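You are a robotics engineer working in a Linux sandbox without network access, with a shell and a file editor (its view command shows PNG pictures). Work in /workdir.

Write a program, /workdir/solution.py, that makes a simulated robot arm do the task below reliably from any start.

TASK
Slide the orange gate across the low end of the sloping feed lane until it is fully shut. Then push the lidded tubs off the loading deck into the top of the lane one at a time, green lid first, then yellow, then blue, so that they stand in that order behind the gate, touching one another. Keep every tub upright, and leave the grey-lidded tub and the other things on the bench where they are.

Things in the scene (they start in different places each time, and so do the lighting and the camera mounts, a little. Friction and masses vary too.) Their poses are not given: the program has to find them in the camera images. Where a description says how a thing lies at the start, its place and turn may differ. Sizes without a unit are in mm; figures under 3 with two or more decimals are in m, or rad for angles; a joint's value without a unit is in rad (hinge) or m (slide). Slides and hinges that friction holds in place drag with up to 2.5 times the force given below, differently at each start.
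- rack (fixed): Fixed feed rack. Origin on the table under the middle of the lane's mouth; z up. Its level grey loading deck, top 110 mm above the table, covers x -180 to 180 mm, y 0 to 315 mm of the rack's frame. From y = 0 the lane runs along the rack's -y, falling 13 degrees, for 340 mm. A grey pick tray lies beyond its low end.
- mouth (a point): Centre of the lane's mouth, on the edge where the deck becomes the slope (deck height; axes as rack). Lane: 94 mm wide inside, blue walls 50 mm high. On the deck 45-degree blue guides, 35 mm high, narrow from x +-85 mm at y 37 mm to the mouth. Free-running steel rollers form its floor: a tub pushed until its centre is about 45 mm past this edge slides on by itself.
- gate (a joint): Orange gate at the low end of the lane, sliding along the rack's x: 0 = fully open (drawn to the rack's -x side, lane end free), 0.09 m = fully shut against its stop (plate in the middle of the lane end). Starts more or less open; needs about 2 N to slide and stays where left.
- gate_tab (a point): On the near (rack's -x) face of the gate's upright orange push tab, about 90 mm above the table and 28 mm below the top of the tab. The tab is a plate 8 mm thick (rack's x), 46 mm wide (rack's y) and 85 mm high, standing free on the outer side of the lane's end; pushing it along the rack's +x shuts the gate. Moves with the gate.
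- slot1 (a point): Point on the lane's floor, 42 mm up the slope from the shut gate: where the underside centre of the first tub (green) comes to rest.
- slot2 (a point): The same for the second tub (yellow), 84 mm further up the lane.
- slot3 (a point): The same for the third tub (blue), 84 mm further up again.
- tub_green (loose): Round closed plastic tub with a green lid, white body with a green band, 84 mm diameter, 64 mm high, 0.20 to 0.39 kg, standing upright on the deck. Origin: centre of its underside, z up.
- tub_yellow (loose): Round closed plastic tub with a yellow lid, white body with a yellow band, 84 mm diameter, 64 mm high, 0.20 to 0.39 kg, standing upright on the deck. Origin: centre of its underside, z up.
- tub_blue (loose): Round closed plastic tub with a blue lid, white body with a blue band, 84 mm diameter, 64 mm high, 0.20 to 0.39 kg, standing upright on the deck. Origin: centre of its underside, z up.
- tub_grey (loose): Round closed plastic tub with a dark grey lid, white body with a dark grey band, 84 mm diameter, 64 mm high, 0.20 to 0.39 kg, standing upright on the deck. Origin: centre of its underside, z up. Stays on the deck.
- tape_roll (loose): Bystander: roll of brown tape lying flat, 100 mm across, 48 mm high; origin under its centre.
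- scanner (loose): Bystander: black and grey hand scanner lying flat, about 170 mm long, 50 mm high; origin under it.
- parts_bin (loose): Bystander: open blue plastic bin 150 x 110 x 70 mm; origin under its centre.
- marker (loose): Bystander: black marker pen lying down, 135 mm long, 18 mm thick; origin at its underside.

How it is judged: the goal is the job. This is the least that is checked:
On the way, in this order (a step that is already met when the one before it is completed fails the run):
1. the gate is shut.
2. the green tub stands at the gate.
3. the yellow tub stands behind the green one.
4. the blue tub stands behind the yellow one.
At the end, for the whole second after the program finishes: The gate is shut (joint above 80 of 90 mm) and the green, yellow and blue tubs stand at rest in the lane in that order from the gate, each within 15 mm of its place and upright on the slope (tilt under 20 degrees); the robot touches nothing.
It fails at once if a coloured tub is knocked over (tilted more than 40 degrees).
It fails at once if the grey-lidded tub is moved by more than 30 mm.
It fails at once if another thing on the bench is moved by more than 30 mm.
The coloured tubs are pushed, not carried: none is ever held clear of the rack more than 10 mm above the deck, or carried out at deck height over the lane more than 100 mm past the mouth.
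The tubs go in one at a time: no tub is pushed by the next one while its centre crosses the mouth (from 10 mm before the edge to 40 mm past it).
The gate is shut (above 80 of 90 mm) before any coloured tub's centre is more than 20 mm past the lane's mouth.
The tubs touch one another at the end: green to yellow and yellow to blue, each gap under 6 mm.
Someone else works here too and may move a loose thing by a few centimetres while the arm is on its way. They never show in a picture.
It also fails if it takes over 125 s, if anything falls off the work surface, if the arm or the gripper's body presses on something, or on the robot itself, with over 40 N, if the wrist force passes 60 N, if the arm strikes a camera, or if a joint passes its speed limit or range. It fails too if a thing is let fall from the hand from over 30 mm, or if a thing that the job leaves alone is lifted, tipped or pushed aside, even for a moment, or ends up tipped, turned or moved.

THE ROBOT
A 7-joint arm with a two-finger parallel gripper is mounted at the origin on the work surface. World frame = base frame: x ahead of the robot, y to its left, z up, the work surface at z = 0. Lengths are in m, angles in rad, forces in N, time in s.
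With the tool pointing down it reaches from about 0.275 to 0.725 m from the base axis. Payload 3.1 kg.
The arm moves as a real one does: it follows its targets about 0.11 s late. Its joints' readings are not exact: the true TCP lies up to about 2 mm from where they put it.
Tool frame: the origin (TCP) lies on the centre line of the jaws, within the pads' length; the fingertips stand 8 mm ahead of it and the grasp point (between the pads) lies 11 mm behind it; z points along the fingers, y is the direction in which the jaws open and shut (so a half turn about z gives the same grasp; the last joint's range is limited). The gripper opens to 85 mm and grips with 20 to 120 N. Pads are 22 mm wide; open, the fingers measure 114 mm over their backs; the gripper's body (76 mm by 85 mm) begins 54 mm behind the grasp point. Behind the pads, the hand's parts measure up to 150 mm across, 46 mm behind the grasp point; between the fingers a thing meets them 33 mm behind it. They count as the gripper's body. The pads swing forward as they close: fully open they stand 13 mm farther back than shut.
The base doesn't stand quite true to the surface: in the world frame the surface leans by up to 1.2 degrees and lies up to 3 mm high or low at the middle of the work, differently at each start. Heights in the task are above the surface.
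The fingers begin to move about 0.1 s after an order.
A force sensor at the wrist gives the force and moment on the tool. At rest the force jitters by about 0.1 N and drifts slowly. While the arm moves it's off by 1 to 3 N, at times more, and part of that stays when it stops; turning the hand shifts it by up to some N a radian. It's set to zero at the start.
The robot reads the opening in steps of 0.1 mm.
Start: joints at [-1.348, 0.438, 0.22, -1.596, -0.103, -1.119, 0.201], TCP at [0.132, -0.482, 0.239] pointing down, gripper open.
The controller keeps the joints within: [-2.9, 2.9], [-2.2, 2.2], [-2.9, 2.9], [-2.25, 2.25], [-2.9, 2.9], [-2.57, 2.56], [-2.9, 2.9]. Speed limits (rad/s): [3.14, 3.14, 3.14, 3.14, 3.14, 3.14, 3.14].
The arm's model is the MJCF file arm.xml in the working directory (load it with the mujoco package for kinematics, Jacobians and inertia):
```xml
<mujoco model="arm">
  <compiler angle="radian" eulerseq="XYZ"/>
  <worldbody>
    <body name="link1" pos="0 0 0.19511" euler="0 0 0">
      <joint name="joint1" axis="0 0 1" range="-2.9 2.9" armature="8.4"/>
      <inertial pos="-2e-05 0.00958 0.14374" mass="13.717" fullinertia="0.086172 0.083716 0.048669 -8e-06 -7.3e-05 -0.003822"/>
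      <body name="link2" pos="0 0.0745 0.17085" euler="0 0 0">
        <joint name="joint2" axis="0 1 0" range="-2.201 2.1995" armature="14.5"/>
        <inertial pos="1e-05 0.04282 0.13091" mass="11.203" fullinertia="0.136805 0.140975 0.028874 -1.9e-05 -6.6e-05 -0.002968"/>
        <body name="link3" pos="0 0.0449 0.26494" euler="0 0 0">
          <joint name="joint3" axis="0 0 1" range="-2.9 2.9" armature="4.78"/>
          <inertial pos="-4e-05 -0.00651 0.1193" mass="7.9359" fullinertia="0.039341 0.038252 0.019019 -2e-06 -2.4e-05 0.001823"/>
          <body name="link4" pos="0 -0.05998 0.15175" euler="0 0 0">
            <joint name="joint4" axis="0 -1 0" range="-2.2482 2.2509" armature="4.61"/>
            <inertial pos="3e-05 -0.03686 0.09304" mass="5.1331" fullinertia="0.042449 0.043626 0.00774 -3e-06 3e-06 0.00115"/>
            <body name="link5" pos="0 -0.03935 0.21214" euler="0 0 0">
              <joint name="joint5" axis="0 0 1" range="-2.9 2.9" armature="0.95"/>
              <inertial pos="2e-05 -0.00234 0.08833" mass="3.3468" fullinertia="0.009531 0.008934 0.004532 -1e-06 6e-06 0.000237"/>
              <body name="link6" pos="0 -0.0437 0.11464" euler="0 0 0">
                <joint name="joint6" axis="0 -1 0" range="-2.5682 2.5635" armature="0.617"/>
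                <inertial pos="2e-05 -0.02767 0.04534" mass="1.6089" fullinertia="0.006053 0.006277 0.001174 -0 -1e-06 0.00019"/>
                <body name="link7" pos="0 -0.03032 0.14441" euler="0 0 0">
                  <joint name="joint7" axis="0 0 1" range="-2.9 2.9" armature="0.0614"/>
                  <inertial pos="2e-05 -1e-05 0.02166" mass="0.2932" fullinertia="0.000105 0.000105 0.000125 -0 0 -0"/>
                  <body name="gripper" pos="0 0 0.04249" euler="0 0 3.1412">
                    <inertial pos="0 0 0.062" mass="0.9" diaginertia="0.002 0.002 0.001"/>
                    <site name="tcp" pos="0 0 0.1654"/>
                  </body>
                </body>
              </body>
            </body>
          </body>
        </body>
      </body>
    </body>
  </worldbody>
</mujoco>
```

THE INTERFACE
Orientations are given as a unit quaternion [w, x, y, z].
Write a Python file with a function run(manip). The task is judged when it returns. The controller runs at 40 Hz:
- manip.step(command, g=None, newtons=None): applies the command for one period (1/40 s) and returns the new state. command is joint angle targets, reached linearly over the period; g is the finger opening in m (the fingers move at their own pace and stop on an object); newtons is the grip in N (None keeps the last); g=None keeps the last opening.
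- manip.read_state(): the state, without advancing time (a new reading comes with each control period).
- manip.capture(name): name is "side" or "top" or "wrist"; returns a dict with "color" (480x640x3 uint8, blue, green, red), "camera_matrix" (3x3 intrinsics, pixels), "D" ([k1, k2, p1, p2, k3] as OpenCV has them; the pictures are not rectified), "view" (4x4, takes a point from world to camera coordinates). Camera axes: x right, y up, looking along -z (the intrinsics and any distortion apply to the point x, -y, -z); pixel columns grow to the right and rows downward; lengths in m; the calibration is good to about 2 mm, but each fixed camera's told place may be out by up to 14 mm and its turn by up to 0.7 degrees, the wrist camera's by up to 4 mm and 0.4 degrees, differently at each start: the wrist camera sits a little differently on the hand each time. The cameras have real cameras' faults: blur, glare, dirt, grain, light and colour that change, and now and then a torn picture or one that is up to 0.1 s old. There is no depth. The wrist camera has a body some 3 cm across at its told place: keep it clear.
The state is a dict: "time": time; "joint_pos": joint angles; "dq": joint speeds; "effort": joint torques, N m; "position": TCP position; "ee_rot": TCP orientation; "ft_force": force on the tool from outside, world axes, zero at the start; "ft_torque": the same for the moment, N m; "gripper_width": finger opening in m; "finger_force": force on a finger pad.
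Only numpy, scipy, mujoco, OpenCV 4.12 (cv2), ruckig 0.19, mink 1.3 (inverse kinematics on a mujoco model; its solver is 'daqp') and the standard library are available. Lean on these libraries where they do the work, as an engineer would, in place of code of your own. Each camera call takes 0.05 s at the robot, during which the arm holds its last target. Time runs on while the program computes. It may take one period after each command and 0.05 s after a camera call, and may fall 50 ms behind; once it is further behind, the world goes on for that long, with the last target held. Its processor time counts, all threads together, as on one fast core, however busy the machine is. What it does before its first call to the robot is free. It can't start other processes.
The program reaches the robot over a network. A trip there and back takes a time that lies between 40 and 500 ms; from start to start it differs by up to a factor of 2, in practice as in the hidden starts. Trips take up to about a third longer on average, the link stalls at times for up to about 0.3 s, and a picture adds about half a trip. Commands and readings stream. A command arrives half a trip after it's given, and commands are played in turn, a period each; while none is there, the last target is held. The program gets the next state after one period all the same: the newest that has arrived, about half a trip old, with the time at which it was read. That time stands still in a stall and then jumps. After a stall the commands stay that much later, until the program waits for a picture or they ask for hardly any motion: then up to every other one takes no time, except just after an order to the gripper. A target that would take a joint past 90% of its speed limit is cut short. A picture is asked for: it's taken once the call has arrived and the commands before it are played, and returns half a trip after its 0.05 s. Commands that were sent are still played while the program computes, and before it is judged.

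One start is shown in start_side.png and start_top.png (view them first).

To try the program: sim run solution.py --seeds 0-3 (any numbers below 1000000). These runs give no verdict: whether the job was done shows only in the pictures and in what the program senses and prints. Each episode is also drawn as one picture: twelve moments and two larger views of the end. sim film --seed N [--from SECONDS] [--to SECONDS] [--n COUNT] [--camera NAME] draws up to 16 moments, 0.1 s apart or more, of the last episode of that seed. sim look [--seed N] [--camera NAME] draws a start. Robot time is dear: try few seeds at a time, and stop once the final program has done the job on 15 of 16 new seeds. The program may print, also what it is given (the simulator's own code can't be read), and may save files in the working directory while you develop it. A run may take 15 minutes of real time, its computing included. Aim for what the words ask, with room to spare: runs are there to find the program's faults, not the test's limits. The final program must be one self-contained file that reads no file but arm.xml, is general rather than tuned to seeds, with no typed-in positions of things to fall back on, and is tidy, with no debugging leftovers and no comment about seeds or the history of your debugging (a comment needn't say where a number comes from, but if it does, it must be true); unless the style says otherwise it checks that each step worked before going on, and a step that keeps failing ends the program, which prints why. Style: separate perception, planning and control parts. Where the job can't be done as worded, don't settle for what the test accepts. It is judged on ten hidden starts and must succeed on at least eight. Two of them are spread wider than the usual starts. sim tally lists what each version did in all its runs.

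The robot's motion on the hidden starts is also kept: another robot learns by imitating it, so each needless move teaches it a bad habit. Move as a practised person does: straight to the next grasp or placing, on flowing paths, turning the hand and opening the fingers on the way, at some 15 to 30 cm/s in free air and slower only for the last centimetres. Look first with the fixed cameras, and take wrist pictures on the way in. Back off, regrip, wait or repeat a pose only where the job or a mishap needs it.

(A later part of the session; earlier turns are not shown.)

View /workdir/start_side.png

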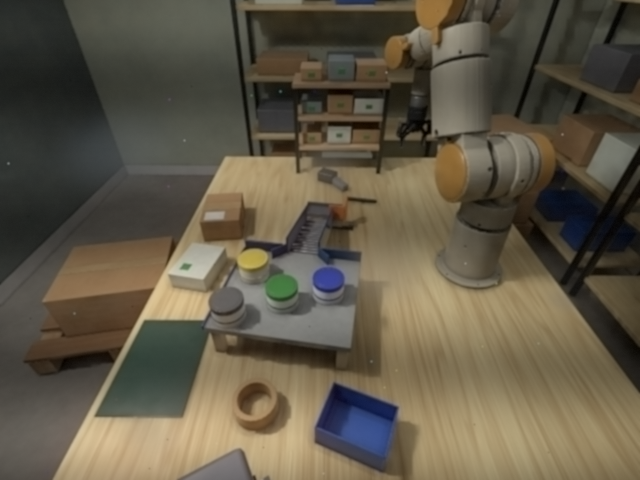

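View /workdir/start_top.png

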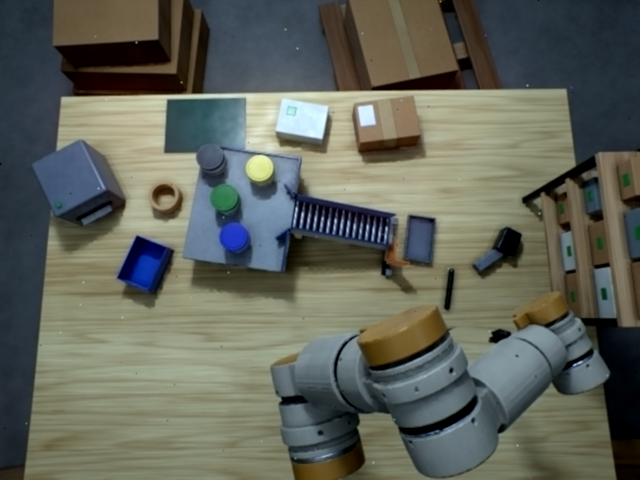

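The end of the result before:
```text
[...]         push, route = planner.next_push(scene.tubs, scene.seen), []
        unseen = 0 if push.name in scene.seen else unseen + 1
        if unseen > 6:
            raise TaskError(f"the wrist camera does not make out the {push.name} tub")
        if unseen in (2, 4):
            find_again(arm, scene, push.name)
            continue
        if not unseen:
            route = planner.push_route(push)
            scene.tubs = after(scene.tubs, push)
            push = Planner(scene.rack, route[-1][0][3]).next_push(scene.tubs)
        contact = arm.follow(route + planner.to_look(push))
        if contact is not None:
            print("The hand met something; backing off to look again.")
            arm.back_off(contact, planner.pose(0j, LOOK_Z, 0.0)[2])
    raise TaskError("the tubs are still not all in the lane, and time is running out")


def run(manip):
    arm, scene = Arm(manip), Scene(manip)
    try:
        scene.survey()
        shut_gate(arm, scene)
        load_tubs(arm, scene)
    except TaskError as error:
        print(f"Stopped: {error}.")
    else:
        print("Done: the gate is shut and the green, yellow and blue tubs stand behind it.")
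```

```bash
cd /workdir && cat solution.py
```

```bash
cd /workdir && cat mkdev.py; diff mishap.py dev.py | head -80; sim tally
```

```text
"""Shut the feed lane's gate, then push the green, yellow and blue tubs into the lane.

Perception  fits a box model of the rack, and circles for the lids, to camera pictures.
Planning    picks a clear curved push for each tub, first moving aside a tub that blocks it.
Control     turns waypoints into smooth, force-guarded joint targets.

Lengths are in m, angles in rad. The rack frame used here has its origin at the mouth, on the
deck. A hand pose is (x, y, z, yaw), pointing down, with the wrist camera on the side yaw points to.
"""
import functools
import itertools
from collections import namedtuple

import cv2
import mink
import mujoco
import numpy as np
from scipy.ndimage import convolve1d
from scipy.spatial.transform import Rotation

cv2.setNumThreads(1)


class TaskError(Exception):
    """A step has failed and cannot be put right."""


def transform(xyz=(0, 0, 0), rpy=(0, 0, 0)):
    T = np.eye(4)
    T[:3, :3] = Rotation.from_euler("xyz", rpy).as_matrix()
    T[:3, 3] = xyz
    return T


def apply(T, points):
    return points @ T[:3, :3].T + T[:3, 3]


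def unit(angle):
    return np.stack([np.cos(angle), np.sin(angle)], -1)


def at_height(xy, z):
    return np.concatenate([xy, np.broadcast_to(z, xy.shape[:-1])[..., None]], -1)


# ---------------------------------------------------------------------------------------------
# Shapes of the things
# ---------------------------------------------------------------------------------------------

ORDER = ("green", "yellow", "blue")
TUB_RADIUS, TUB_HEIGHT, LID_DEPTH = 0.042, 0.064, 0.012

DECK_HEIGHT, DECK_HALF_WIDTH, DECK_LENGTH = 0.110, 0.180, 0.315
WALL, LANE_HALF_WIDTH, GUIDE_LENGTH = 0.006, 0.047, 0.053
SLOPE_ANGLE = np.radians(13)
SLOPE = transform(rpy=(SLOPE_ANGLE, 0, 0))      # the lane's floor; the gate stands square to it
GATE_Y, GATE_TRAVEL = -0.320, 0.090             # the gate's uphill face, in the slope frame
TAB_X = -0.128                                  # the tab's near face with the gate fully open
TAB_POINT = apply(SLOPE, np.array([TAB_X, GATE_Y - 0.023, 0.063]))
SLOTS = {name: GATE_Y + TUB_RADIUS * (2 * i + 1) for i, name in enumerate(ORDER)}

# tint: +1 bluer than its surroundings, -1 redder, 0 only hides things. slides: part of the gate.
Box = namedtuple("Box", "frame low high tint slides")


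def rack_boxes():
    def box(frame, a, b, tint, slides=False):
        return Box(frame, np.minimum(a, b), np.maximum(a, b), tint, slides)

    deck, half, lane = np.eye(4), DECK_HALF_WIDTH, LANE_HALF_WIDTH
    boxes = [box(deck, (-half, 0, -0.012), (half, DECK_LENGTH, 0), 1),
             box(deck, (half, 0, 0), (half + WALL, DECK_LENGTH, 0.004), 1),
             box(SLOPE, (TAB_X, GATE_Y - WALL, 0.004), (TAB_X + 0.067, GATE_Y, 0.060), -1, True),
             box(SLOPE, (TAB_X, GATE_Y - 0.045, 0.006), (TAB_X + 0.007, GATE_Y, 0.090), -1, True)]
    for side in (-1, 1):
        guide = transform((side * lane, 0, 0), (0, 0, -side * np.pi / 4))
        inner, outer, end = side * lane, side * (lane + WALL), GATE_Y + 0.004
        boxes += [box(SLOPE, (inner, end, 0.049), (outer, 0, 0.050), 1),
                  box(SLOPE, (inner, end, -0.020), (outer, 0, 0.048), 0),
                  box(deck, (side * 0.060, 0, 0), (side * half, WALL, 0.035), 1),
                  box(guide, (0, 0, 0), (side * 0.004, GUIDE_LENGTH, 0.035), 1)]
    return boxes


RACK = rack_boxes()


# ---------------------------------------------------------------------------------------------
# Perception
# ---------------------------------------------------------------------------------------------

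# The hand in a wrist picture, in pixels: the shut fingertips' outline with the camera exactly at
# its told place, and a region that covers the hand whether shut or half open.
TIPS_OUTLINE = np.array([(317, 335), (317, 311), (322, 305), (334, 305), (334, 292), (369, 292),
                         (373, 305), (383, 305), (390, 311), (400, 333)], float)
HAND_REGION = np.array([(20, 480), (180, 342), (243, 330), (248, 286), (445, 286),
                        (490, 328), (575, 338), (640, 380), (640, 480)])
TIPS = np.array([0.0154, -0.0198, -0.1554])     # the fingertips in the wrist camera's frame


class Picture:
    """A camera picture with its geometry."""

    def __init__(self, shot, tips_shift=None):
        """tips_shift, for the wrist camera, is how far the fingertips appear from their told place."""
        self.bgr = shot["color"].astype(np.float32)
        self.K, self.D, self.view = shot["camera_matrix"], shot["D"], shot["view"]
        self.usable = np.zeros(self.bgr.shape[:2], np.uint8)
        self.usable[3:-3, 3:-3] = 1
        self.pivot = apply(np.linalg.inv(self.view), TIPS)
        if tips_shift is not None:
            cv2.fillPoly(self.usable, [HAND_REGION + np.round(tips_shift).astype(int)], 0)
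            self.view = transform((*(tips_shift * (-1, 1) * TIPS[2] / self.K[0, 0]), 0)) @ self.view

    def eye(self, frame):
        """The camera's place in the given frame."""
        return np.linalg.inv(self.view @ frame)[:3, 3]

    def pixel_size(self, frame, xy):
        """How wide a pixel is on a lid at the given place."""
        return np.linalg.norm(self.eye(frame) - np.r_[xy, TUB_HEIGHT]) / self.K[0, 0]

    def project(self, frame, points):
        p = apply(self.view @ frame, points)
        depth = np.maximum(-p[..., 2], 1e-3)
        x, y = p[..., 0] / depth, -p[..., 1] / depth
        k1, k2, p1, p2, k3 = self.D
        r2 = np.minimum(x * x + y * y, 1.5)
        radial = 1 + r2 * (k1 + r2 * (k2 + r2 * k3))
        u = x * radial + 2 * p1 * x * y + p2 * (r2 + 2 * x * x)
        v = y * radial + 2 * p2 * x * y + p1 * (r2 + 2 * y * y)
        return np.stack([u, v], -1) * np.diag(self.K)[:2] + self.K[:2, 2]

    def shows(self, uv):
        return sample(self.usable, uv, cv2.INTER_NEAREST) > 0

    def blueness(self, blur):
        b, _, r = cv2.split(cv2.GaussianBlur(self.bgr, (0, 0), blur))
        return (b - r) / (b + r + 40)


def sample(image, uv, interpolation=cv2.INTER_LINEAR):
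    """The image's values at an (n, 2) or (m, n, 2) array of pixel positions."""
    values = cv2.remap(image, uv.reshape(-1, *uv.shape[-2:]).astype(np.float32), None, interpolation)
    return values.reshape(uv.shape[:-1] + image.shape[2:])


def plane_grid(low, high, step):
    return np.stack(np.meshgrid(*[np.arange(a, b, step) for a, b in zip(low, high)]), -1)


def drops(profiles):
    """How far each profile falls about each of its samples, the outer two at either end left out."""
    return profiles[:, :-4] - profiles[:, 4:]


def strongest(strength, offsets):
    """For each row of drops, the offset of its peak and its height (zero if it has no peak)."""
    best = strength.argmax(1)
    inside = (best > 0) & (best < strength.shape[1] - 1)
    weight = (strength - 0.8 * strength.max(1, keepdims=True)).clip(0) + 1e-12
    weight *= np.abs(np.arange(strength.shape[1]) - best[:, None]) <= 2
    return weight @ offsets[2:-2] / weight.sum(1), strength.max(1) * inside


def robust_fit(A, b, information, pull):
    """Solve A x = b (unit noise, with outliers) under a Gaussian prior centred on pull."""
    x, weight = pull, np.ones(len(b))
    for _ in range(8):
        total = information + (A.T * weight) @ A
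        x = np.linalg.solve(total, information @ pull + (A.T * weight) @ b)
        weight = 1 / (1 + (A @ x - b) ** 2) ** 1.5
    return x, total, np.count_nonzero(np.abs(A @ x - b) < 1)


def find_tips(shot):
    """How far, in pixels, the shut fingertips appear from where the told camera place puts them."""
    brightness = cv2.log(cv2.GaussianBlur(shot["color"].astype(np.float32).mean(-1), (0, 0), 0.7) + 10)
    sides = np.diff(TIPS_OUTLINE, axis=0)
    side = np.repeat(np.arange(len(sides)), np.round(np.linalg.norm(sides, axis=1) / 2).astype(int))
    along = np.concatenate([(np.arange(n) + 0.5) / n for n in np.bincount(side)])
    points = TIPS_OUTLINE[side] + along[:, None] * sides[side]
    outward = (sides[:, ::-1] * (1, -1) / np.linalg.norm(sides, axis=1, keepdims=True))[side]
    shifts = plane_grid((-16, -16), (16.5, 16.5), 0.5).reshape(-1, 1, 2)
    contrast = sample(brightness, points + shifts + outward) - sample(brightness, points + shifts - outward)
    score = np.tanh(contrast / 0.5).mean(1)
    return shifts[score.argmax(), 0] if score.max() > 0.3 else np.zeros(2)


class Outline:
    """Points along the edges of a set of boxes."""

    def __init__(self, boxes, spacing):
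        self.boxes, rows = boxes, []
        for box, axis, a, b in itertools.product(boxes, range(3), (0, 1), (0, 1)):
            axes, size = box.frame[:3, :3].T, box.high - box.low
            j, k = (axis + 1) % 3, (axis + 2) % 3
            count = round(size[axis] / spacing) if box.tint else 0
            for share in (np.arange(count) + 0.5) / max(count, 1):
                point = apply(box.frame, box.low + size * np.roll([share, a, b], axis))
                rows.append((point, axes[axis], (2 * a - 1) * axes[j], (2 * b - 1) * axes[k],
                             box.tint, (box.slides, 0, 0)))
        self.points, self.along, self.face1, self.face2, self.tint, self.slide = map(np.array, zip(*rows))

    def silhouette(self, picture, frame, gate=0.0, tubs=()):
        """Indices of the silhouette points in sight, their pixels and outward image normals."""
        eye, points = picture.eye(frame), self.points + gate * self.slide
        sight = eye - points
        on_rim = ((sight * self.face1).sum(1) > 0) != ((sight * self.face2).sum(1) > 0)
        index = np.flatnonzero(on_rim & picture.shows(picture.project(frame, points)))
        points, sight = points[index], sight[index]
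        hidden = np.zeros(len(index), bool)
        for box in self.boxes:
            start = (points - box.frame[:3, 3] - (gate * box.slides, 0, 0)) @ box.frame[:3, :3]
            ray = sight @ box.frame[:3, :3] + 1e-12
            a, b = (box.low + 2e-4 - start) / ray, (box.high - 2e-4 - start) / ray
            hidden |= np.minimum(a, b).max(1).clip(0) < np.maximum(a, b).min(1)
        for centre, z in itertools.product(tubs, np.linspace(0, TUB_HEIGHT, 3)):
            crossing = points + sight * ((z - points[:, 2:]) / sight[:, 2:]).clip(0)
            hidden |= np.linalg.norm(crossing[:, :2] - centre, axis=1) < TUB_RADIUS + 0.004
        index, points = index[~hidden], points[~hidden]
        uv = picture.project(frame, points)
        normal = (picture.project(frame, points + 1e-4 * self.along[index]) - uv)[:, ::-1] * (1, -1)
        outward = picture.project(frame, points + 1e-4 * (self.face1 + self.face2)[index]) - uv
        normal *= np.sign((normal * outward).sum(1, keepdims=True))
        return index, uv, normal / (np.linalg.norm(normal, axis=1, keepdims=True) + 1e-12)


RACK_OUTLINE = Outline(RACK, 0.006)


class RackEstimate:
    """The rack as one camera sees it, with a covariance.

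    The state is x, y, z, roll, pitch, yaw, the gate's slide, and the error in the hand's told turn.
    """

    def __init__(self, mean, covariance):
        self.mean, self.covariance = mean, covariance
        self.frame, self.yaw, self.gate = transform(mean[:3], mean[3:6]), mean[5], mean[6]

    @classmethod
    def on_table(cls, x, y, yaw, gate, spread, turn, slide, twist=1e-4):
        sigma = np.array([spread, spread, 0.004, 0.009, 0.009, turn, slide, twist])
        return cls(np.array([x, y, DECK_HEIGHT, 0, 0, yaw, gate, 0]), np.diag(sigma ** 2))

    def loosened(self, sigma):
        return RackEstimate(self.mean, self.covariance + np.diag(np.square(sigma)))

    def seen_in(self, picture):
        """The rack's frame as it appears in the picture."""
        return transform(picture.pivot, (0, 0, self.mean[7])) @ transform(-picture.pivot) @ self.frame


def search_rack(picture):
    """A rough rack estimate: the best match of its plan view, at any turn, ahead of the robot."""
    step, middle = 0.01, np.array([0.5, 0.0])
    cells = plane_grid((-0.45, -0.45), (0.455, 0.455), step)
    blueness = picture.blueness(1.2)
    blueness = blueness.clip(*np.percentile(blueness, (25, 90)).tolist())
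    grid = plane_grid(middle - 0.75, middle + 0.755, step)
    overhead = sample(blueness, picture.project(np.eye(4), at_height(grid, DECK_HEIGHT)))
    best = (-np.inf,)
    for yaw in np.radians(np.arange(-180, 180, 4)):
        x, y = np.moveaxis(cells @ unit(np.array([yaw, yaw + np.pi / 2])).T, -1, 0)

        def region(margin):
            deck = (np.abs(x) < DECK_HALF_WIDTH + margin) & (y > -margin) & (y < DECK_LENGTH + margin)
            return deck | (np.abs(x) < LANE_HALF_WIDTH + WALL + margin) & (y > GATE_Y) & (y < 0.01)

        inside, surround = region(0) & ~region(-0.05), region(0.04) & ~region(0)
        plan = (inside / inside.sum() - surround / surround.sum()).astype(np.float32)
        _, score, _, cell = cv2.minMaxLoc(cv2.matchTemplate(overhead, plan, cv2.TM_CCORR))
        best = max(best, (score, *(grid[cell[::-1]] - cells[0, 0]), yaw))
    return RackEstimate.on_table(*best[1:], gate=0.01, spread=0.01, turn=0.03, slide=0.015)


def fit_rack(picture, prior, tubs=()):
    """Fit the rack's outline to colour edges. Returns the estimate and the share of edges found."""
    outline, state = RACK_OUTLINE, prior.mean.copy()
    information = np.linalg.inv(prior.covariance)
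    blueness = picture.blueness(0.8)

    def linearise():
        """The outline points in sight, and how their pixels move with the state."""
        now, *nudged = (RackEstimate(s, None) for s in state + 1e-4 * np.eye(9, 8, -1))
        index, uv, normal = outline.silhouette(picture, now.seen_in(picture), now.gate, tubs)
        moved = [picture.project(rack.seen_in(picture), outline.points[index] + rack.gate * outline.slide[index])
                 for rack in nudged]
        return index, uv, normal, (np.array(moved) - uv) / 1e-4

    # Grid searches along the least certain directions, first for the whole rack and then for the
    # gate alone, bring the edges within reach.
    smooth = cv2.GaussianBlur(blueness, (0, 0), 1.2)
    slope = cv2.merge([cv2.Sobel(smooth, -1, *order) * picture.usable for order in ((1, 0), (0, 1))])
    whole = np.linalg.cholesky(prior.covariance).T
    for moves, most in ((whole, (12, 12, 2, 2)), (np.eye(8)[6:7] * np.sqrt(prior.covariance[6, 6]), (30,))):
        index, uv, normal, effect = linearise()
        effect = np.tensordot(moves, effect, 1)
        keep = np.flatnonzero(np.abs(effect).any((0, 2)))
        if len(keep) < 8:
            continue
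        keep = keep[::1 + len(keep) // 160]
        mix, size, _ = np.linalg.svd(effect[:, keep].reshape(len(moves), -1), full_matrices=False)
        halves = np.ceil(size[:len(most)] / np.sqrt(len(keep))).astype(int).clip(1, most)
        grid = np.meshgrid(*[np.linspace(-1, 1, 2 * half + 1) * min(3.5, 1.5 * half) for half in halves])
        trials = np.stack(grid, -1).reshape(-1, len(most)) @ mix.T[:len(most)]
        inward = (-normal * outline.tint[index, None])[keep].astype(np.float32)
< truncated lines 310-643 >
...entry = ENTRY if start.imag > 0.04 else 1j * (start.imag - 0.03)
        lengths = abs(start - entry) * np.array([0.15, 0.33, 0.55, 0.8])
        angle, a, b = (v.reshape(-1, 1) for v in np.meshgrid(np.radians(np.arange(-96, 97, 12)), lengths, lengths))
        p1, p2, t = start - 1j * np.exp(1j * angle) * a, entry + 1j * b, np.linspace(0, 1, 24)
        track = (1 - t) ** 3 * start + 3 * (1 - t) ** 2 * t * p1 + 3 * (1 - t) * t ** 2 * p2 + t ** 3 * entry
        tangent = (1 - t) ** 2 * (p1 - start) + 2 * (1 - t) * t * (p2 - p1) + t ** 2 * (entry - p2)
        ways = self.candidates(track, np.exp(1j * np.angle(tangent)), fade=np.cos(t * np.pi / 2) ** 2)
        ways.cost += TURN_COST * np.abs(ways.yaws[:, 0] - self.hand_yaw) + IMPOSSIBLE * self.overturned(ways)
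        return ways

    def shoves(self, start):
        """Short straight pushes that leave the tub on the deck, clear of the mouth."""
        angle, length = (v.reshape(-1, 1) for v in
                         np.meshgrid(np.radians(np.arange(0, 360, 12)), [0.015, 0.03, 0.045, 0.06, 0.08, 0.1]))
        track = start + np.exp(1j * angle) * length * np.linspace(0, 1, 8)
        ways = self.candidates(track, np.exp(1j * angle) * np.ones(8), fade=np.ones(8))
        ways.yaws -= np.pi * np.round((ways.yaws - self.hand_yaw) / np.pi)      # either way round will do
        ways.yaws -= np.pi * self.overturned(ways)[:, None]
        turning = 2 * np.abs(ways.yaws[:, 0] - self.hand_yaw) + np.abs(ways.yaws[:, 0] - np.pi / 2)
        ways.cost += EXTRA_PUSH + TURN_COST * turning + IMPOSSIBLE * (ways.track[:, -1].imag < 0.07)
        return ways

    def outlook(self, tubs, feeds):
        """The cost of feeding all waiting tubs in order, a blocked one counting as one more push."""
        total, left = 0.0, dict(tubs)
        for name in (name for name in ORDER if name in tubs):
            ways = feeds(left.pop(name))
            blocked = sum((ways.crowding(other, at) for other, at in left.items() if other != "grey"), 0 * ways.cost)
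            relieved = np.minimum(blocked, 1.5 * EXTRA_PUSH + 0.1 * np.log1p(blocked))
            total += (ways.cost + ways.crowding("grey", left["grey"]) + relieved).min()
        return total

    def next_push(self, centres, seen=ORDER):
        """The next tub's feed or, if that is blocked, the push that best makes room for it."""
        tubs = {name: complex(*centre) for name, centre in centres.items()}
        waiting = [name for name in ORDER if name in tubs]
        if not waiting:
            return None
        name, feeds = waiting[0], functools.cache(self.feeds)
        ways = feeds(tubs[name])
        cost = ways.cost_among(tubs, name)
        direct = ways.push(name, cost.argmin(), True, cost.min())
        if direct.cost < min(ways.cost.min() + EXTRA_PUSH + 0.03, IMPOSSIBLE):
            return direct

        def without(other):
            return {key: at for key, at in tubs.items() if key != other}

        options = []
        if direct.cost < IMPOSSIBLE:
            options.append(direct._replace(cost=direct.cost + self.outlook(without(name), feeds)))
        as_it_stands = self.outlook(tubs, feeds)
        for other in waiting[1:] if options else waiting:
            shoves = self.shoves(tubs[other])
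            effort = shoves.cost_among(tubs, other) + EXTRA_LOOK * (other not in seen)
            ends, rows = shoves.track[:, -1], effort.argsort()
            rows = rows[np.unique(ends[rows], return_index=True)[1]]    # the best way to each place
            rows = rows[effort[rows] < IMPOSSIBLE]
            if other == name:
                promise = 3 * np.abs(ends[rows] - 0.5j * DECK_LENGTH)
            else:
                rest = ways.cost_among(without(other), name)
                best = rest.argsort()[:60]
                likely = ways.subset(best)
                promise = np.array([(rest[best] + likely.crowding(other, ends[row])).min() for row in rows])
            for row in rows[np.argsort(effort[rows] + promise)[:4]]:
                outlook = self.outlook({**tubs, other: ends[row]}, feeds)
                if outlook < as_it_stands - 0.02:
                    options.append(shoves.push(other, row, False, effort[row] + outlook))
        if not options:
            raise TaskError(f"there is no room to push the {name} tub")
        return min(options, key=lambda push: push.cost)

    def pose(self, place, z, yaw):
        return np.r_[apply(self.frame, np.array([place.real, place.imag, z])), self.yaw + yaw]

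    def to_look(self, push):
        """To where the wrist camera sees the tub and the landing place, or the lane is left in view."""
        if push is None:
            return [(self.pose(0.09j, CLEAR_Z + 0.02, np.pi / 2), FREE_SPEED)]
        yaw = push.yaws[0]
        focus = push.track[0] - 0.03 * push.heading[0]
        return [(self.pose(focus - 0.04 * np.exp(1j * yaw), LOOK_Z, yaw), FREE_SPEED)]

    def to_overview(self):
        """To where the two cameras between them see the whole deck and the lane."""
        return [(self.pose(0.11j, LOOK_Z + 0.09, np.pi / 2), FREE_SPEED)]

    def push_route(self, push):
        """Down behind the tub, along its track, and up again."""
        yaws, hands = push.yaws, push.track - LEAD * push.heading
        landing = hands[0] - push.gap * push.heading[0]
        route = [(self.pose(landing, CLEAR_Z, yaws[0]), FREE_SPEED),
                 (self.pose(landing, PUSH_Z - 0.003, yaws[0]), DOWN_SPEED),
                 (self.pose(hands[0], PUSH_Z, yaws[0]), TOUCH_SPEED)]
        route += [(self.pose(hand, PUSH_Z, yaw), PUSH_SPEED) for hand, yaw in zip(hands[1:], yaws[1:])]
        if push.feeds:
            end = 1j * (min(RELEASE.imag, push.track[-1].imag) + LEAD)
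            route.append((self.pose(end, PUSH_Z, yaws[-1]), TOUCH_SPEED))
        else:
            end = hands[-1] - 0.006 * push.heading[-1]
            route += [(self.pose(hands[-1] + 0.003 * push.heading[-1], PUSH_Z, yaws[-1]), TOUCH_SPEED / 2),
                      (self.pose(end, PUSH_Z + 0.002, yaws[-1]), TOUCH_SPEED)]
        return route + [(self.pose(end, CLEAR_Z - 0.01, yaws[-1]), 0.2)]

    def at_tab(self, slide, rise=0.0):
        """The pose in which the shut fingers' edges meet the tab, with the gate slid so far."""
        place = complex(TAB_POINT[0] + slide - FINGER_HALF_WIDTH, TAB_POINT[1])
        return self.pose(place, TAB_POINT[2] + FINGERTIP + 0.002 + rise, 0.0)


# ---------------------------------------------------------------------------------------------
# Control
# ---------------------------------------------------------------------------------------------

class Arm:
    """Streams smooth motions through waypoints, and stops them on contact."""

    PERIOD = 1 / 40
    BLEND = np.hanning(19) / np.hanning(19).sum()       # rounds off starts, stops and corners
    TURN_RATE = 1.8
    SHOULDER_HEIGHT, HAND_LENGTH, WRIST_REACH = 0.366, 0.352, 0.715

    def __init__(self, manip):
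        model = mujoco.MjModel.from_xml_path("arm.xml")
        self.manip, self.state = manip, manip.read_state()
        self.configuration = mink.Configuration(model, self.state["joint_pos"])
        self.hand = mink.FrameTask("tcp", "site", position_cost=1.0, orientation_cost=0.2, lm_damping=1e-3)
        self.posture = mink.PostureTask(model, cost=np.array([0, 0, 0.01, 0, 0.003, 0, 0]) + 1e-4)
        self.posture.set_target(self.state["joint_pos"])
        self.limits = [mink.ConfigurationLimit(model, min_distance_from_limits=0.05)]
        x_axis = Rotation.from_quat(self.state["ee_rot"], scalar_first=True).as_matrix()[:, 0]
        self.pose = np.r_[self.state["position"], np.arctan2(x_axis[1], x_axis[0])]
        self.slack = self.state["joint_pos"] - self.solve(self.pose)    # eased out as the arm sets off
        self.opening = None

    def target(self, pose):
        """Pointing down, but leaning outwards about the pads where the arm would run out of reach."""
        radius = np.hypot(*pose[:2])
        outwards = np.r_[pose[:2], 0] / radius
        upright = np.sqrt(self.WRIST_REACH ** 2 - (pose[2] + self.HAND_LENGTH - self.SHOULDER_HEIGHT) ** 2)
        lean = 0.008 * np.logaddexp(0, (radius - upright) / 0.008) / (self.HAND_LENGTH - 0.03)
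        turn = Rotation.from_rotvec(lean * np.cross(outwards, (0, 0, 1))) * Rotation.from_euler("xz", (np.pi, pose[3]))
        return mink.SE3.from_rotation_and_translation(mink.SO3(turn.as_quat(scalar_first=True)),
                                                      pose[:3] + 0.015 * lean * outwards)

    def solve(self, pose):
        self.hand.set_target(self.target(pose))
        for _ in range(2):
            change = mink.solve_ik(self.configuration, [self.hand, self.posture], 1.0, "daqp",
                                   damping=1e-4, limits=self.limits)
            self.configuration.integrate_inplace(change, 1.0)
        return self.configuration.q

    def step(self, pose):
        self.pose, self.slack = pose, 0.9 * self.slack
        self.state = self.manip.step(self.solve(pose) + self.slack, g=self.opening)

    def trajectory(self, route):
        poses = np.array([self.pose] + [pose for pose, _ in route])
        legs = np.diff(poses, axis=0)
        durations = np.maximum(np.linalg.norm(legs[:, :3], axis=1) / [speed for _, speed in route],
                               np.abs(legs[:, 3]) / self.TURN_RATE)
        arrivals = np.r_[0, np.cumsum(durations + 1e-6)]
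        tail = (len(self.BLEND) // 2 - 1) * self.PERIOD
        times = np.arange(-tail + self.PERIOD, arrivals[-1] + tail + self.PERIOD, self.PERIOD)
        samples = np.stack([np.interp(times, arrivals, column) for column in poses.T], -1)
        return convolve1d(samples, self.BLEND, axis=0, mode="nearest")

    def follow(self, route, force_limit=25.0, hold=0.0, opening=None, opening_from=0.0):
        """Move along the route and hold its end, setting the fingers once the TCP is at opening_from or higher.

        Returns None, or the TCP position at which the force passed the limit.
        """
        force = at_rest = self.manip.read_state()["ft_force"]
        path = self.trajectory(route)
        for pose in itertools.chain(path, [path[-1]] * round(hold / self.PERIOD)):
            if opening is not None and pose[2] >= opening_from:
                self.opening = opening
            self.step(pose)
            force = (force + self.state["ft_force"]) / 2
            if np.linalg.norm(force - at_rest) > force_limit:
                return self.state["position"]
        return None

    def back_off(self, contact, height):
        """After a bump: back to a little short of where it was felt, then up to the given height."""
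        back = contact - self.pose[:3]
        clear = contact + 0.005 * back / max(np.linalg.norm(back), 0.002)
        self.follow([(np.r_[clear, self.pose[3]], DOWN_SPEED),
                     (np.r_[clear[:2], max(height, clear[2]), self.pose[3]], DOWN_SPEED)], force_limit=np.inf)


# ---------------------------------------------------------------------------------------------
# The job
# ---------------------------------------------------------------------------------------------

SETTLE = 0.2    # s at rest before a wrist picture, as the arm lags and the picture may be old
TIME_LIMIT = 110.0  # s, after which no push is begun


def shut_gate(arm, scene):
    """Push the gate until its stop is felt, then move on to the first look at the deck."""
    for _ in range(3):
        planner = Planner(scene.rack)
        arm.follow([(planner.at_tab(0.0, rise=0.125), FREE_SPEED)], opening=0.0, hold=SETTLE)
        if not any(scene.look_at_gate() for _ in range(2)):
            continue
        planner = Planner(scene.rack)
        behind = planner.gate - 0.015
        onward = planner.to_look(planner.next_push(scene.tubs))
        contact = arm.follow([(planner.at_tab(behind, rise=0.06), FREE_SPEED),
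                              (planner.at_tab(behind), DOWN_SPEED),
                              (planner.at_tab(GATE_TRAVEL - 0.002), PUSH_SPEED),
                              (planner.at_tab(GATE_TRAVEL + 0.0045), 0.035),
                              (planner.at_tab(GATE_TRAVEL + 0.008), 0.003)], force_limit=12.0, hold=0.8)
        scene.gate_pushed()
        stop = planner.at_tab(GATE_TRAVEL)
        if contact is not None and np.linalg.norm(contact - stop[:3]) < 0.007:
            clear = planner.at_tab(GATE_TRAVEL - 0.020, rise=0.07)
            away = [(planner.at_tab(GATE_TRAVEL - 0.012), TOUCH_SPEED), (clear, FREE_SPEED)]
            arm.follow(away + onward, force_limit=np.inf, opening=OPENING, opening_from=clear[2])
            return
        arm.back_off(arm.pose[:3] if contact is None else contact, planner.at_tab(0.0, rise=0.07)[2])
    raise TaskError("the gate could not be shut")


def find_again(arm, scene, name):
    """After a mishap: look over the whole rack for a tub that is not where it should be."""
    print(f"The {name} tub is not where it should be; looking for it.")
    arm.follow(Planner(scene.rack).to_overview())
    if name not in scene.tubs and scene.look_at_lane() is None:
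        return
    if not any(scene.search(name) for _ in range(2)):
        raise TaskError(f"the {name} tub is neither in its slot nor to be found on the deck")


def load_tubs(arm, scene):
    """Look, push and move on to the next look, until all three tubs are seen in their slots."""
    unseen = 0
    while arm.state["time"] < TIME_LIMIT:
        astray = scene.look_at_lane() and scene.look_at_lane()      # one bad picture proves nothing
        if astray:
            find_again(arm, scene, astray)
        if not scene.waiting():
            return
        scene.look_at_deck()
        planner = Planner(scene.rack, arm.pose[3])
        push, route = planner.next_push(scene.tubs, scene.seen), []
        unseen = 0 if push.name in scene.seen else unseen + 1
        if unseen > 6:
            raise TaskError(f"the wrist camera does not make out the {push.name} tub")
        if unseen in (2, 4):
            find_again(arm, scene, push.name)
            continue
        if not unseen:
            route = planner.push_route(push)
            scene.tubs = after(scene.tubs, push)
            push = Planner(scene.rack, route[-1][0][3]).next_push(scene.tubs)
        contact = arm.follow(route + planner.to_look(push))
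        if contact is not None:
            print("The hand met something; backing off to look again.")
            arm.back_off(contact, planner.pose(0j, LOOK_Z, 0.0)[2])
    raise TaskError("the tubs are still not all in the lane, and time is running out")


def run(manip):
    arm, scene = Arm(manip), Scene(manip)
    try:
        scene.survey()
        shut_gate(arm, scene)
        load_tubs(arm, scene)
    except TaskError as error:
        print(f"Stopped: {error}.")
    else:
        print("Done: the gate is shut and the green, yellow and blue tubs stand behind it.")
```

```text
s=open('solution.py').read().replace('def run(manip):','def run_job(manip):')
s+='''
import pickle
class Rec:
    def __init__(s,m): s.m=m;s.steps=[];s.shots=[]
    def read_state(s): return s.m.read_state()
    def step(s,q,g=None,newtons=None):
        r=s.m.step(q,g=g,newtons=newtons);s.steps.append((np.array(q),r));return r
    def capture(s,n):
        c=s.m.capture(n);s.shots.append((n,c,s.m.read_state(),len(s.steps)));return c
def run(manip):
    r=Rec(manip)
    try: run_job(r)
    finally:
        tag='%06d'%(int(abs(r.shots[0][1]['view'][0,3])*1e8)%1000000);print('rec',tag)
        pickle.dump((r.steps,r.shots),open('/workdir/data/run_%s.pkl'%tag,'wb'))
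'''
open('dev.py','w').write(s)
940,955d939
< 
< _follow=Arm.follow;_route=Planner.push_route;_survey=Scene.survey;count={'gate':0,'push':0}
< def follow(self,route,force_limit=25.0,**k):
<     if force_limit==12.0 and not count['gate']:
<         count['gate']=1;route=route[:2]+[((route[1][0]+route[2][0])/2,.1)];_follow(self,route,hold=.6);return self.state['position']
<     return _follow(self,route,force_limit,**k)
< Arm.follow=follow
< def push_route(self,push):
<     r=_route(self,push);count['push']+=1
<     if count['push']==1:
<         e=1j*(-.012+LEAD);r[-2:]=[(self.pose(e,PUSH_Z,push.yaws[-1]),.05),(self.pose(e+.006j,PUSH_Z,push.yaws[-1]),.05),(self.pose(e+.006j,CLEAR_Z,push.yaws[-1]),.2)]
<     return r
< Planner.push_route=push_route
< def survey(self):
<     _survey(self);self.tubs['green']=self.tubs['green']+[.0,.04];self.tubs['blue']=self.tubs['blue']+[-.05,.085]
< Scene.survey=survey
version 1, cap.py: 2 runs, on seeds 0-1; peak wrist force 0 N, highest fall 0 mm, largest shift of a thing to be left alone 0 mm
version 2, survey.py: 1 runs, on seeds 0; peak wrist force 2 N, highest fall 0 mm, largest shift of a thing to be left alone 0 mm
version 3, dev.py: 1 runs, on seeds 0; peak wrist force 27 N, highest fall 0 mm, largest shift of a thing to be left alone 0 mm
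version 4, dev.py: 4 runs, on seeds 5,17-18,53; peak wrist force 35 N, highest fall 0 mm, largest shift of a thing to be left alone 0 mm
version 5, dev.py: 6 runs, on seeds 21,25,43,59,72,77; peak wrist force 27 N, highest fall 1 mm, largest shift of a thing to be left alone 0 mm
version 6, mishap.py: 1 runs, on seeds 3; peak wrist force 22 N, highest fall 0 mm, largest shift of a thing to be left alone 0 mm
The program as it stands hasn't run.
```

```bash
cd /workdir && sed -n 308,646p solution.py
```

```text
        trials = np.stack(grid, -1).reshape(-1, len(most)) @ mix.T[:len(most)]
        inward = (-normal * outline.tint[index, None])[keep].astype(np.float32)
        edge = np.einsum("tpk,pk->tp", sample(slope, uv[keep] + np.tensordot(trials, effect[:, keep], 1)), inward)
        score = np.tanh(edge / 0.2).mean(1) - 0.003 * np.square(trials).sum(1)
        state += trials[score.argmax()] @ moves

    for reach in (7.0, 5.0, 3.0, 3.0):
        index, uv, normal, effect = linearise()
        if len(index) < 30:
            return prior, 0.0
        offsets = np.arange(-reach - 1, reach + 1.1, 0.5)
        profiles = sample(blueness, uv[:, None] + normal[:, None] * offsets[:, None])
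        offset, contrast = strongest(drops(profiles) * outline.tint[index, None], offsets)
        found, noise, alike = contrast > 0.025, 1.5, 4     # so many neighbours share one error
        change, total, inliers = robust_fit((effect * normal).sum(-1).T[found] / noise, offset[found] / noise,
                                            alike * information, prior.mean - state)
        state += change
    return RackEstimate(state, np.linalg.inv(total / alike)), inliers / len(index)


CELL, LID_BORDER = 0.002, TUB_RADIUS + 0.008     # of the grids on which lids are looked for


def lid_colour(bgr, name):
    """By how much the named lid's colour stands out in each pixel."""
    b, g, r = np.moveaxis(bgr, -1, 0)
    if name == "yellow":
        return np.minimum(r, g) - b
    return g - np.maximum(r, b) if name == "green" else b - np.maximum(r, g)


def lid_votes(picture, frame, name, grid, z):
    """For each place of the grid, how much of the named lid's rim lies around it at height z (0 to 1)."""
    uv = picture.project(frame, at_height(grid, z))
    visible = cv2.erode(picture.shows(uv).astype(np.float32), np.ones((5, 5)))
    image = cv2.log(cv2.GaussianBlur(sample(picture.bgr, uv), (0, 0), 1.0) + 25)
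    around = plane_grid((-LID_BORDER, -LID_BORDER), (LID_BORDER + CELL / 2,) * 2, CELL) @ (1, 1j)
    width = max(CELL, 0.8 * picture.pixel_size(frame, grid.mean((0, 1))))
    ring = np.exp(-0.5 * ((np.abs(around) - TUB_RADIUS) / width) ** 2)
    ring /= ring.sum()
    inward = -np.exp(1j * np.angle(around))

    def slope(values):
        return cv2.Sobel(values, -1, 1, 0) + 1j * cv2.Sobel(values, -1, 0, 1)

    if name == "grey":      # lighter or darker than what is behind it: squaring drops an edge's sign
        edge, kernel, weight = np.square(slope(image)).sum(-1), ring * inward ** 2, 1.0
        edge /= np.abs(edge) + 0.1
    else:
        colours = {lid: lid_colour(image, lid) for lid in ORDER}
        edge, kernel = slope(colours[name]), ring * inward
        edge /= np.hypot(np.abs(edge), 0.3)
        right_colour = visible * (colours[name] >= np.max(list(colours.values()), 0).clip(0.04))
        middle = (round(1.4 * TUB_RADIUS / CELL),) * 2
        weight = (1.5 * cv2.blur(right_colour, middle) / (cv2.blur(visible, middle) + 0.01)).clip(0, 1)
    votes = sum(cv2.filter2D(part(edge) * visible, -1, part(kernel)) for part in (np.real, np.imag))
    return weight * votes / np.sqrt(cv2.filter2D(visible, -1, ring).clip(0.3))


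def find_lid(picture, frame, name, low, high, taken=(), second_view=None, least=22):
    """The centre of the named tub standing on the frame's xy plane between low and high, or None.

    It keeps clear of the places taken, and at least so many of 72 points on its rim must be seen.
    A second view (picture, frame) from low down tells a tub from the round shadow of another.
    """
    grid = plane_grid(np.subtract(low, LID_BORDER), np.add(high, LID_BORDER), CELL)
    votes = lid_votes(picture, frame, name, grid, TUB_HEIGHT - LID_DEPTH / 3)
    if second_view:
        second = sum(lid_votes(*second_view, name, grid, z) for z in (TUB_HEIGHT, TUB_HEIGHT - LID_DEPTH))
        peaks = votes == cv2.dilate(votes, np.ones((7, 7)))
        votes = peaks * (votes + cv2.dilate(second, np.ones((9, 9)))) / 2
    votes *= ((grid >= low) & (grid <= high)).all(-1)
    for other in taken:
        votes *= np.linalg.norm(grid - other, axis=-1) > 2 * TUB_RADIUS - 0.005
    centre = grid[np.unravel_index(votes.argmax(), votes.shape)]

    eye, pixel = picture.eye(frame), picture.pixel_size(frame, centre)
    spokes = unit(np.linspace(0, 2 * np.pi, 72, endpoint=False))
    tolerance = max(0.0015, 0.8 * pixel)
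    information = np.diag(np.array([0.01, 0.01, tolerance / 3]) ** -2)      # x, y and radius
    for reach in (0.007 + 1.5 * pixel, 0.004 + 1.5 * pixel):
        offsets = np.arange(-reach, reach, max(0.0005, pixel / 3))
        near_side = spokes @ (eye[:2] - centre) > TUB_RADIUS     # there the lid's skirt shows
        rim = centre + spokes[:, None] * (TUB_RADIUS + offsets[:, None])
        uv = picture.project(frame, at_height(rim, (TUB_HEIGHT - LID_DEPTH * near_side)[:, None]))
        in_sight, colours = picture.shows(uv).all(1), sample(picture.bgr, uv)
        colours = colours / (colours.mean((1, 2), keepdims=True) + 25)
        strength = np.linalg.norm(drops(colours), axis=-1) if name == "grey" else drops(lid_colour(colours, name))
        offset, contrast = strongest(strength, offsets)
        found = in_sight & (contrast > 0.03)
        change, _, on_circle = robust_fit(at_height(spokes, 1.0)[found] / tolerance, offset[found] / tolerance,
                                          information, np.zeros(3))
        centre = centre + change[:2]
    needed = max(least, (0.3 if votes.max() > 0.5 else 0.45) * in_sight.sum())
    return centre if votes.max() > 0.3 and on_circle >= needed else None


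class Scene:
    """What is known of the rack and the tubs. Tubs are kept in the rack frame."""

    DECK = (-DECK_HALF_WIDTH + 0.005, -0.07), (DECK_HALF_WIDTH - 0.025, DECK_LENGTH - 0.005)  # and the mouth
    DRIFT = (0.0025, 0.0025, 0.002, 0.002, 0.002, 0.001, 0.002, 0.002)   # between two wrist pictures
    MOVED = 0.065                                                       # by someone else, at most

    def __init__(self, manip):
        self.manip = manip
        self.overhead = None    # the rack as the top camera sees it, that camera's errors included
        self.rack = None        # the rack as the wrist camera sees it, which is what the hand goes by
        self.tubs = {}          # the tubs that are not yet in their slots, and the grey one
        self.seen = set()       # those of them measured in the latest wrist picture
        self.rough = set()      # those of them known only from the top camera
        self.tips_shift = None  # the wrist camera's mounting error, measured on the shut fingertips

    def survey(self):
        """Find the rack, the gate and all four tubs with the fixed cameras."""
        for _ in range(4):
            top, side = Picture(self.manip.capture("top")), Picture(self.manip.capture("side"))
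            self.overhead, share = fit_rack(top, search_rack(top))
            place, self.tubs = self.overhead.mean[[0, 1, 5, 6]], {}
            for name in ORDER:
                centre = find_lid(top, self.overhead.frame, name, *self.DECK, self.tubs.values())
                if centre is not None:
                    self.tubs[name] = centre
            rough = RackEstimate.on_table(*place, spread=0.018, turn=0.015, slide=0.005)
            sideways, _ = fit_rack(side, rough, self.tubs.values())
            self.tubs["grey"] = find_lid(top, self.overhead.frame, "grey", *self.DECK, list(self.tubs.values()),
                                         (side, sideways.frame))
            if share > 0.3 and len(self.tubs) == 4 and self.tubs["grey"] is not None:
                self.rack = RackEstimate.on_table(*place, spread=0.012, turn=0.008, slide=0.008, twist=0.02)
                self.rough = set(self.tubs)
                return
        raise TaskError("the fixed cameras do not show the rack with its four tubs")

    def look_at_gate(self):
        """Measure the lane's end and the gate with the wrist camera. True if they were made out."""
        shot = self.manip.capture("wrist")
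        self.tips_shift = find_tips(shot)
        estimate, share = fit_rack(Picture(shot, self.tips_shift), self.rack.loosened(self.DRIFT))
        if share > 0.35:
            self.rack = estimate
        return share > 0.35

    def gate_pushed(self):
        """The gate is now taken to be shut, but is looked for along all its travel."""
        self.rack = self.rack.loosened(GATE_TRAVEL / 3 * np.eye(8)[6])
        self.rack = RackEstimate(np.r_[self.rack.mean[:6], GATE_TRAVEL, self.rack.mean[7]], self.rack.covariance)

    def waiting(self):
        return [name for name in ORDER if name in self.tubs]

    def find_near(self, picture, frame, name, within, **options):
        low, high = np.clip(self.tubs[name] + [[-within], [within]], *self.DECK)
        return find_lid(picture, frame, name, low, high, **options)

    def track_from_above(self, picture, names, within=MOVED):
        """Notice tubs that have left their last places. Returns the names of the tubs found."""
        found = {name: self.find_near(picture, self.overhead.frame, name, within) for name in names}
        for name, centre in found.items():
            if centre is not None and np.linalg.norm(centre - self.tubs[name]) > 0.008:
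                self.tubs[name] = centre
                self.rough.add(name)
        return {name for name, centre in found.items() if centre is not None}

    def look_at_deck(self, within=MOVED):
        """Measure the rack and the tubs under the hand with the wrist camera."""
        picture = Picture(self.manip.capture("wrist"), self.tips_shift)
        estimate, share = fit_rack(picture, self.rack.loosened(self.DRIFT), self.tubs.values())
        if share > 0.25:
            self.rack = estimate
        frame = self.rack.seen_in(picture)
        found = {name: self.find_near(picture, frame, name, within) for name in self.waiting()}
        found["grey"] = self.find_near(picture, frame, "grey", 0.012, least=26)
        if found["grey"] is None:       # shadows look like it, so a move takes strong evidence
            taken = [self.tubs[name] if found[name] is None else found[name] for name in self.waiting()]
            found["grey"] = self.find_near(picture, frame, "grey", self.MOVED, taken=taken, least=45)
        found = {name: centre for name, centre in found.items() if centre is not None}

        # Where both cameras saw a tub, their difference corrects what only the top camera saw.
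        errors = [self.tubs[name] - found[name] for name in self.rough & found.keys()]
        errors = [error for error in errors if np.linalg.norm(error) < 0.012]
        if errors:
            error = np.mean(errors, 0)
            self.overhead.frame = self.overhead.frame @ transform((*error, 0))
            self.tubs.update({name: self.tubs[name] - error for name in self.rough & self.tubs.keys()})
        self.tubs.update(found)
        self.seen = set(found)
        self.rough -= self.seen

    def look_at_lane(self):
        """Check the lane with the top camera. Returns the first tub pushed in that is not in its slot."""
        picture, ahead = Picture(self.manip.capture("top")), None
        self.track_from_above(picture, self.waiting())
        for name in (name for name in ORDER if name not in self.tubs):
            slot = np.array([0, SLOTS[name]])
            centre = find_lid(picture, self.overhead.frame @ SLOPE, name, slot - (0.02, 0.03), slot + (0.02, 0.03))
            if centre is None or abs(centre[1] - slot[1]) > 0.018:
                return name
            if ahead is not None and np.linalg.norm(centre - ahead) > 2 * TUB_RADIUS + 0.008:
                return name
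            ahead = centre
        return None

    def search(self, name):
        """Look for a tub all over the deck and in the mouth with both cameras. True if it is there."""
        self.tubs.setdefault(name, np.zeros(2))
        from_above = self.track_from_above(Picture(self.manip.capture("top")), [name], np.inf)
        self.look_at_deck(np.inf)
        return name in from_above | self.seen


# ---------------------------------------------------------------------------------------------
# Planning
# ---------------------------------------------------------------------------------------------
# A tub is pushed with the jaws half open, so that it nests between the two fingers' edges and
# follows the hand round curves. Places on the deck are complex numbers x + iy here.

OPENING = 0.042
FINGER_HALF_WIDTH, FINGERTIP = 0.011, 0.007
LEAD = np.sqrt(TUB_RADIUS ** 2 - (OPENING / 2) ** 2) + FINGER_HALF_WIDTH    # TCP to tub centre
HAND_HALF_DEPTH, HAND_HALF_SPAN = 0.013, OPENING / 2 + 0.017                # below lid height
SKEW = np.radians(18)                   # the tub stays nested when pushed this far off centre
ENTRY, RELEASE = 0.010j, -0.066j        # a feed runs straight from the one to the other
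GUIDE = LANE_HALF_WIDTH + GUIDE_LENGTH * np.exp(0.25j * np.pi) * np.array([0, 0.5, 1])
FRONT_WALL = np.linspace(0.1, DECK_HALF_WIDTH, 4) + 1j * WALL
UPRIGHT_REACH, LEANING_REACH = 0.70, 0.85

PUSH_Z, CLEAR_Z, LOOK_Z = 0.031 + FINGERTIP, 0.105 + FINGERTIP, 0.160       # TCP above the deck
FREE_SPEED, DOWN_SPEED, PUSH_SPEED, TOUCH_SPEED = 0.26, 0.14, 0.11, 0.07

IMPOSSIBLE, EXTRA_PUSH, EXTRA_LOOK, TURN_COST = 100.0, 0.35, 0.15, 0.025   # in metres of pushing

# Along the push: the tub's centre, the way the fingers face and the hand's yaw in the rack frame.
# gap: the room left on landing. feeds: into the lane, not aside.
Push = namedtuple("Push", "name track heading yaws gap feeds cost")


def after(tubs, push):
    """Where the tubs on the deck should stand once the push is done."""
    if push.feeds:
        return {name: centre for name, centre in tubs.items() if name != push.name}
    return {**tubs, push.name: np.array([push.track[-1].real, push.track[-1].imag])}


def squeeze(clearance, wanted, least, weight):
    """The cost of having less clearance than wanted; with less than least the push is ruled out."""
    return weight * (1 - clearance / wanted).clip(0) ** 2 + IMPOSSIBLE * (clearance < least)


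def closest_approach(clearance):
    """The least clearance along each track, not counting a close start that the tub moves away from."""
    return np.where(clearance < clearance[:, :1] - 0.0005, clearance, 1.0).min(1)


def segment_distance(points, a, b):
    return np.abs(points - a - (b - a) * ((points - a) / (b - a)).real.clip(0, 1))


class Candidates:
    """Ways of pushing one tub, a row each, with what each costs on an empty deck."""

    def __init__(self, track, heading, gap, margin):
        self.track, self.heading, self.gap, self.margin = track, heading, gap, margin
        self.yaws = np.unwrap(np.angle(1j * heading)) + np.pi / 2       # the camera behind the hand
        self.cost = np.zeros(len(track))
        self.facing = np.c_[heading[:, 0], heading].conj()
        self.hand = np.c_[track[:, 0] - gap * heading[:, 0], track] - LEAD * self.facing.conj()

    def subset(self, rows):
        return Candidates(*(a[rows] for a in (self.track, self.heading, self.gap, self.margin)))

    def hand_distance(self, point):
        local = (point - self.hand) * self.facing
        return np.hypot((np.abs(local.real) - HAND_HALF_DEPTH).clip(0),
                        (np.abs(local.imag) - HAND_HALF_SPAN).clip(0))

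    def crowding(self, name, place):
        """The cost of landing near, and passing near, another tub."""
        hand = self.hand_distance(place) - self.margin[:, None] - TUB_RADIUS
        passing = np.minimum(closest_approach(np.abs(self.track - place) - 2 * TUB_RADIUS), hand.min(1))
        if name == "grey":
            return squeeze(hand[:, 0], 0.020, 0.006, 0.5) + squeeze(passing, 0.020, 0.006, 0.5)
        return squeeze(hand[:, 0], 0.014, 0.004, 0.5) + squeeze(passing, 0.010, -0.025, 0.5)

    def cost_among(self, tubs, name):
        return self.cost + sum(self.crowding(other, at) for other, at in tubs.items() if other != name)

    def push(self, name, row, feeds, cost):
        return Push(name, self.track[row], self.heading[row], self.yaws[row], self.gap[row], feeds, cost)


class Planner:
    """Chooses pushes, and lays out the hand's routes as lists of (pose, speed) in the world."""

    def __init__(self, rack, hand_yaw=None):
        self.frame, self.yaw, self.gate = rack.frame, rack.yaw, rack.gate
        self.hand_yaw = np.pi / 2 if hand_yaw is None else hand_yaw - rack.yaw

    def in_world(self, places):
        return complex(*self.frame[:2, 3]) + places * np.exp(1j * self.yaw)

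    def overturned(self, ways):
        """Which of the ways turn the hand beyond the last joint's range."""
        return (self.yaw + ways.yaws - np.angle(self.in_world(ways.hand[:, 1:])) > 2.95).any(1)

    def candidates(self, track, direction, fade):
        """Ways to follow the tracks, costed by length, turning, the rack's walls and the arm's reach.

        In a tight spot the hand may land closer, or askew of the push by an angle that fades out.
        """
        start, steps = track[0, 0], np.abs(np.diff(track))
        turns = np.abs(np.angle(direction[:, 1:] / direction[:, :-1]))
        folded = np.abs(track.real) + 1j * track.imag
        walls = np.minimum(segment_distance(folded, *GUIDE[[0, -1]]),
                           segment_distance(folded, *FRONT_WALL[[0, -1]])) - TUB_RADIUS
        off_deck = ((track.real < min(start.real, TUB_RADIUS - DECK_HALF_WIDTH) - 1e-4)
                    | (track.real > max(start.real, DECK_HALF_WIDTH - TUB_RADIUS - 0.005) + 1e-4)
                    | (track.imag > max(start.imag, DECK_LENGTH - TUB_RADIUS) + 1e-4))
        cost = (steps.sum(1) + (TURN_COST * turns + 0.0006 * turns ** 2 / (steps + 1e-6)).sum(1)
                + squeeze(closest_approach(walls), 0.005, -0.003, 0.2)
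                + IMPOSSIBLE * (off_deck.any(1) | (turns * 0.015 > steps).any(1)))

        rows = np.flatnonzero(cost <= max(IMPOSSIBLE, cost.min()))
        row, skew, gap = (v.ravel() for v in np.meshgrid(rows, (-SKEW, 0, SKEW), (0.007, 0.012)))
        track, heading = track[row], direction[row] * np.exp(1j * skew[:, None] * fade)
        reach = np.abs(self.in_world(track - (LEAD + gap[:, None]) * heading)).max(1)
        margin = 0.05 * (reach - UPRIGHT_REACH).clip(0)     # leaning fingers need more room
        ways = Candidates(track, heading, gap + margin, margin)
        posts = np.r_[GUIDE, FRONT_WALL]
        fingers = np.min([ways.hand_distance(post).min(1) for post in np.r_[posts, -posts.conj()]], 0)
        ways.cost = (cost[row] + 0.08 * (gap < 0.01) + 0.1 * (skew != 0) + squeeze(fingers, 0.009, 0.004, 0.3)
                     + squeeze(LEANING_REACH - reach, LEANING_REACH - UPRIGHT_REACH, 0.0, 0.6))
        return ways

    def feeds(self, start):
        """Bezier curves from the tub's place into the mouth."""
        entry = ENTRY if start.imag > 0.04 else 1j * (start.imag - 0.03)
        lengths = abs(start - entry) * np.array([0.15, 0.33, 0.55, 0.8])
        angle, a, b = (v.reshape(-1, 1) for v in np.meshgrid(np.radians(np.arange(-96, 97, 12)), lengths, lengths))
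        p1, p2, t = start - 1j * np.exp(1j * angle) * a, entry + 1j * b, np.linspace(0, 1, 24)
```

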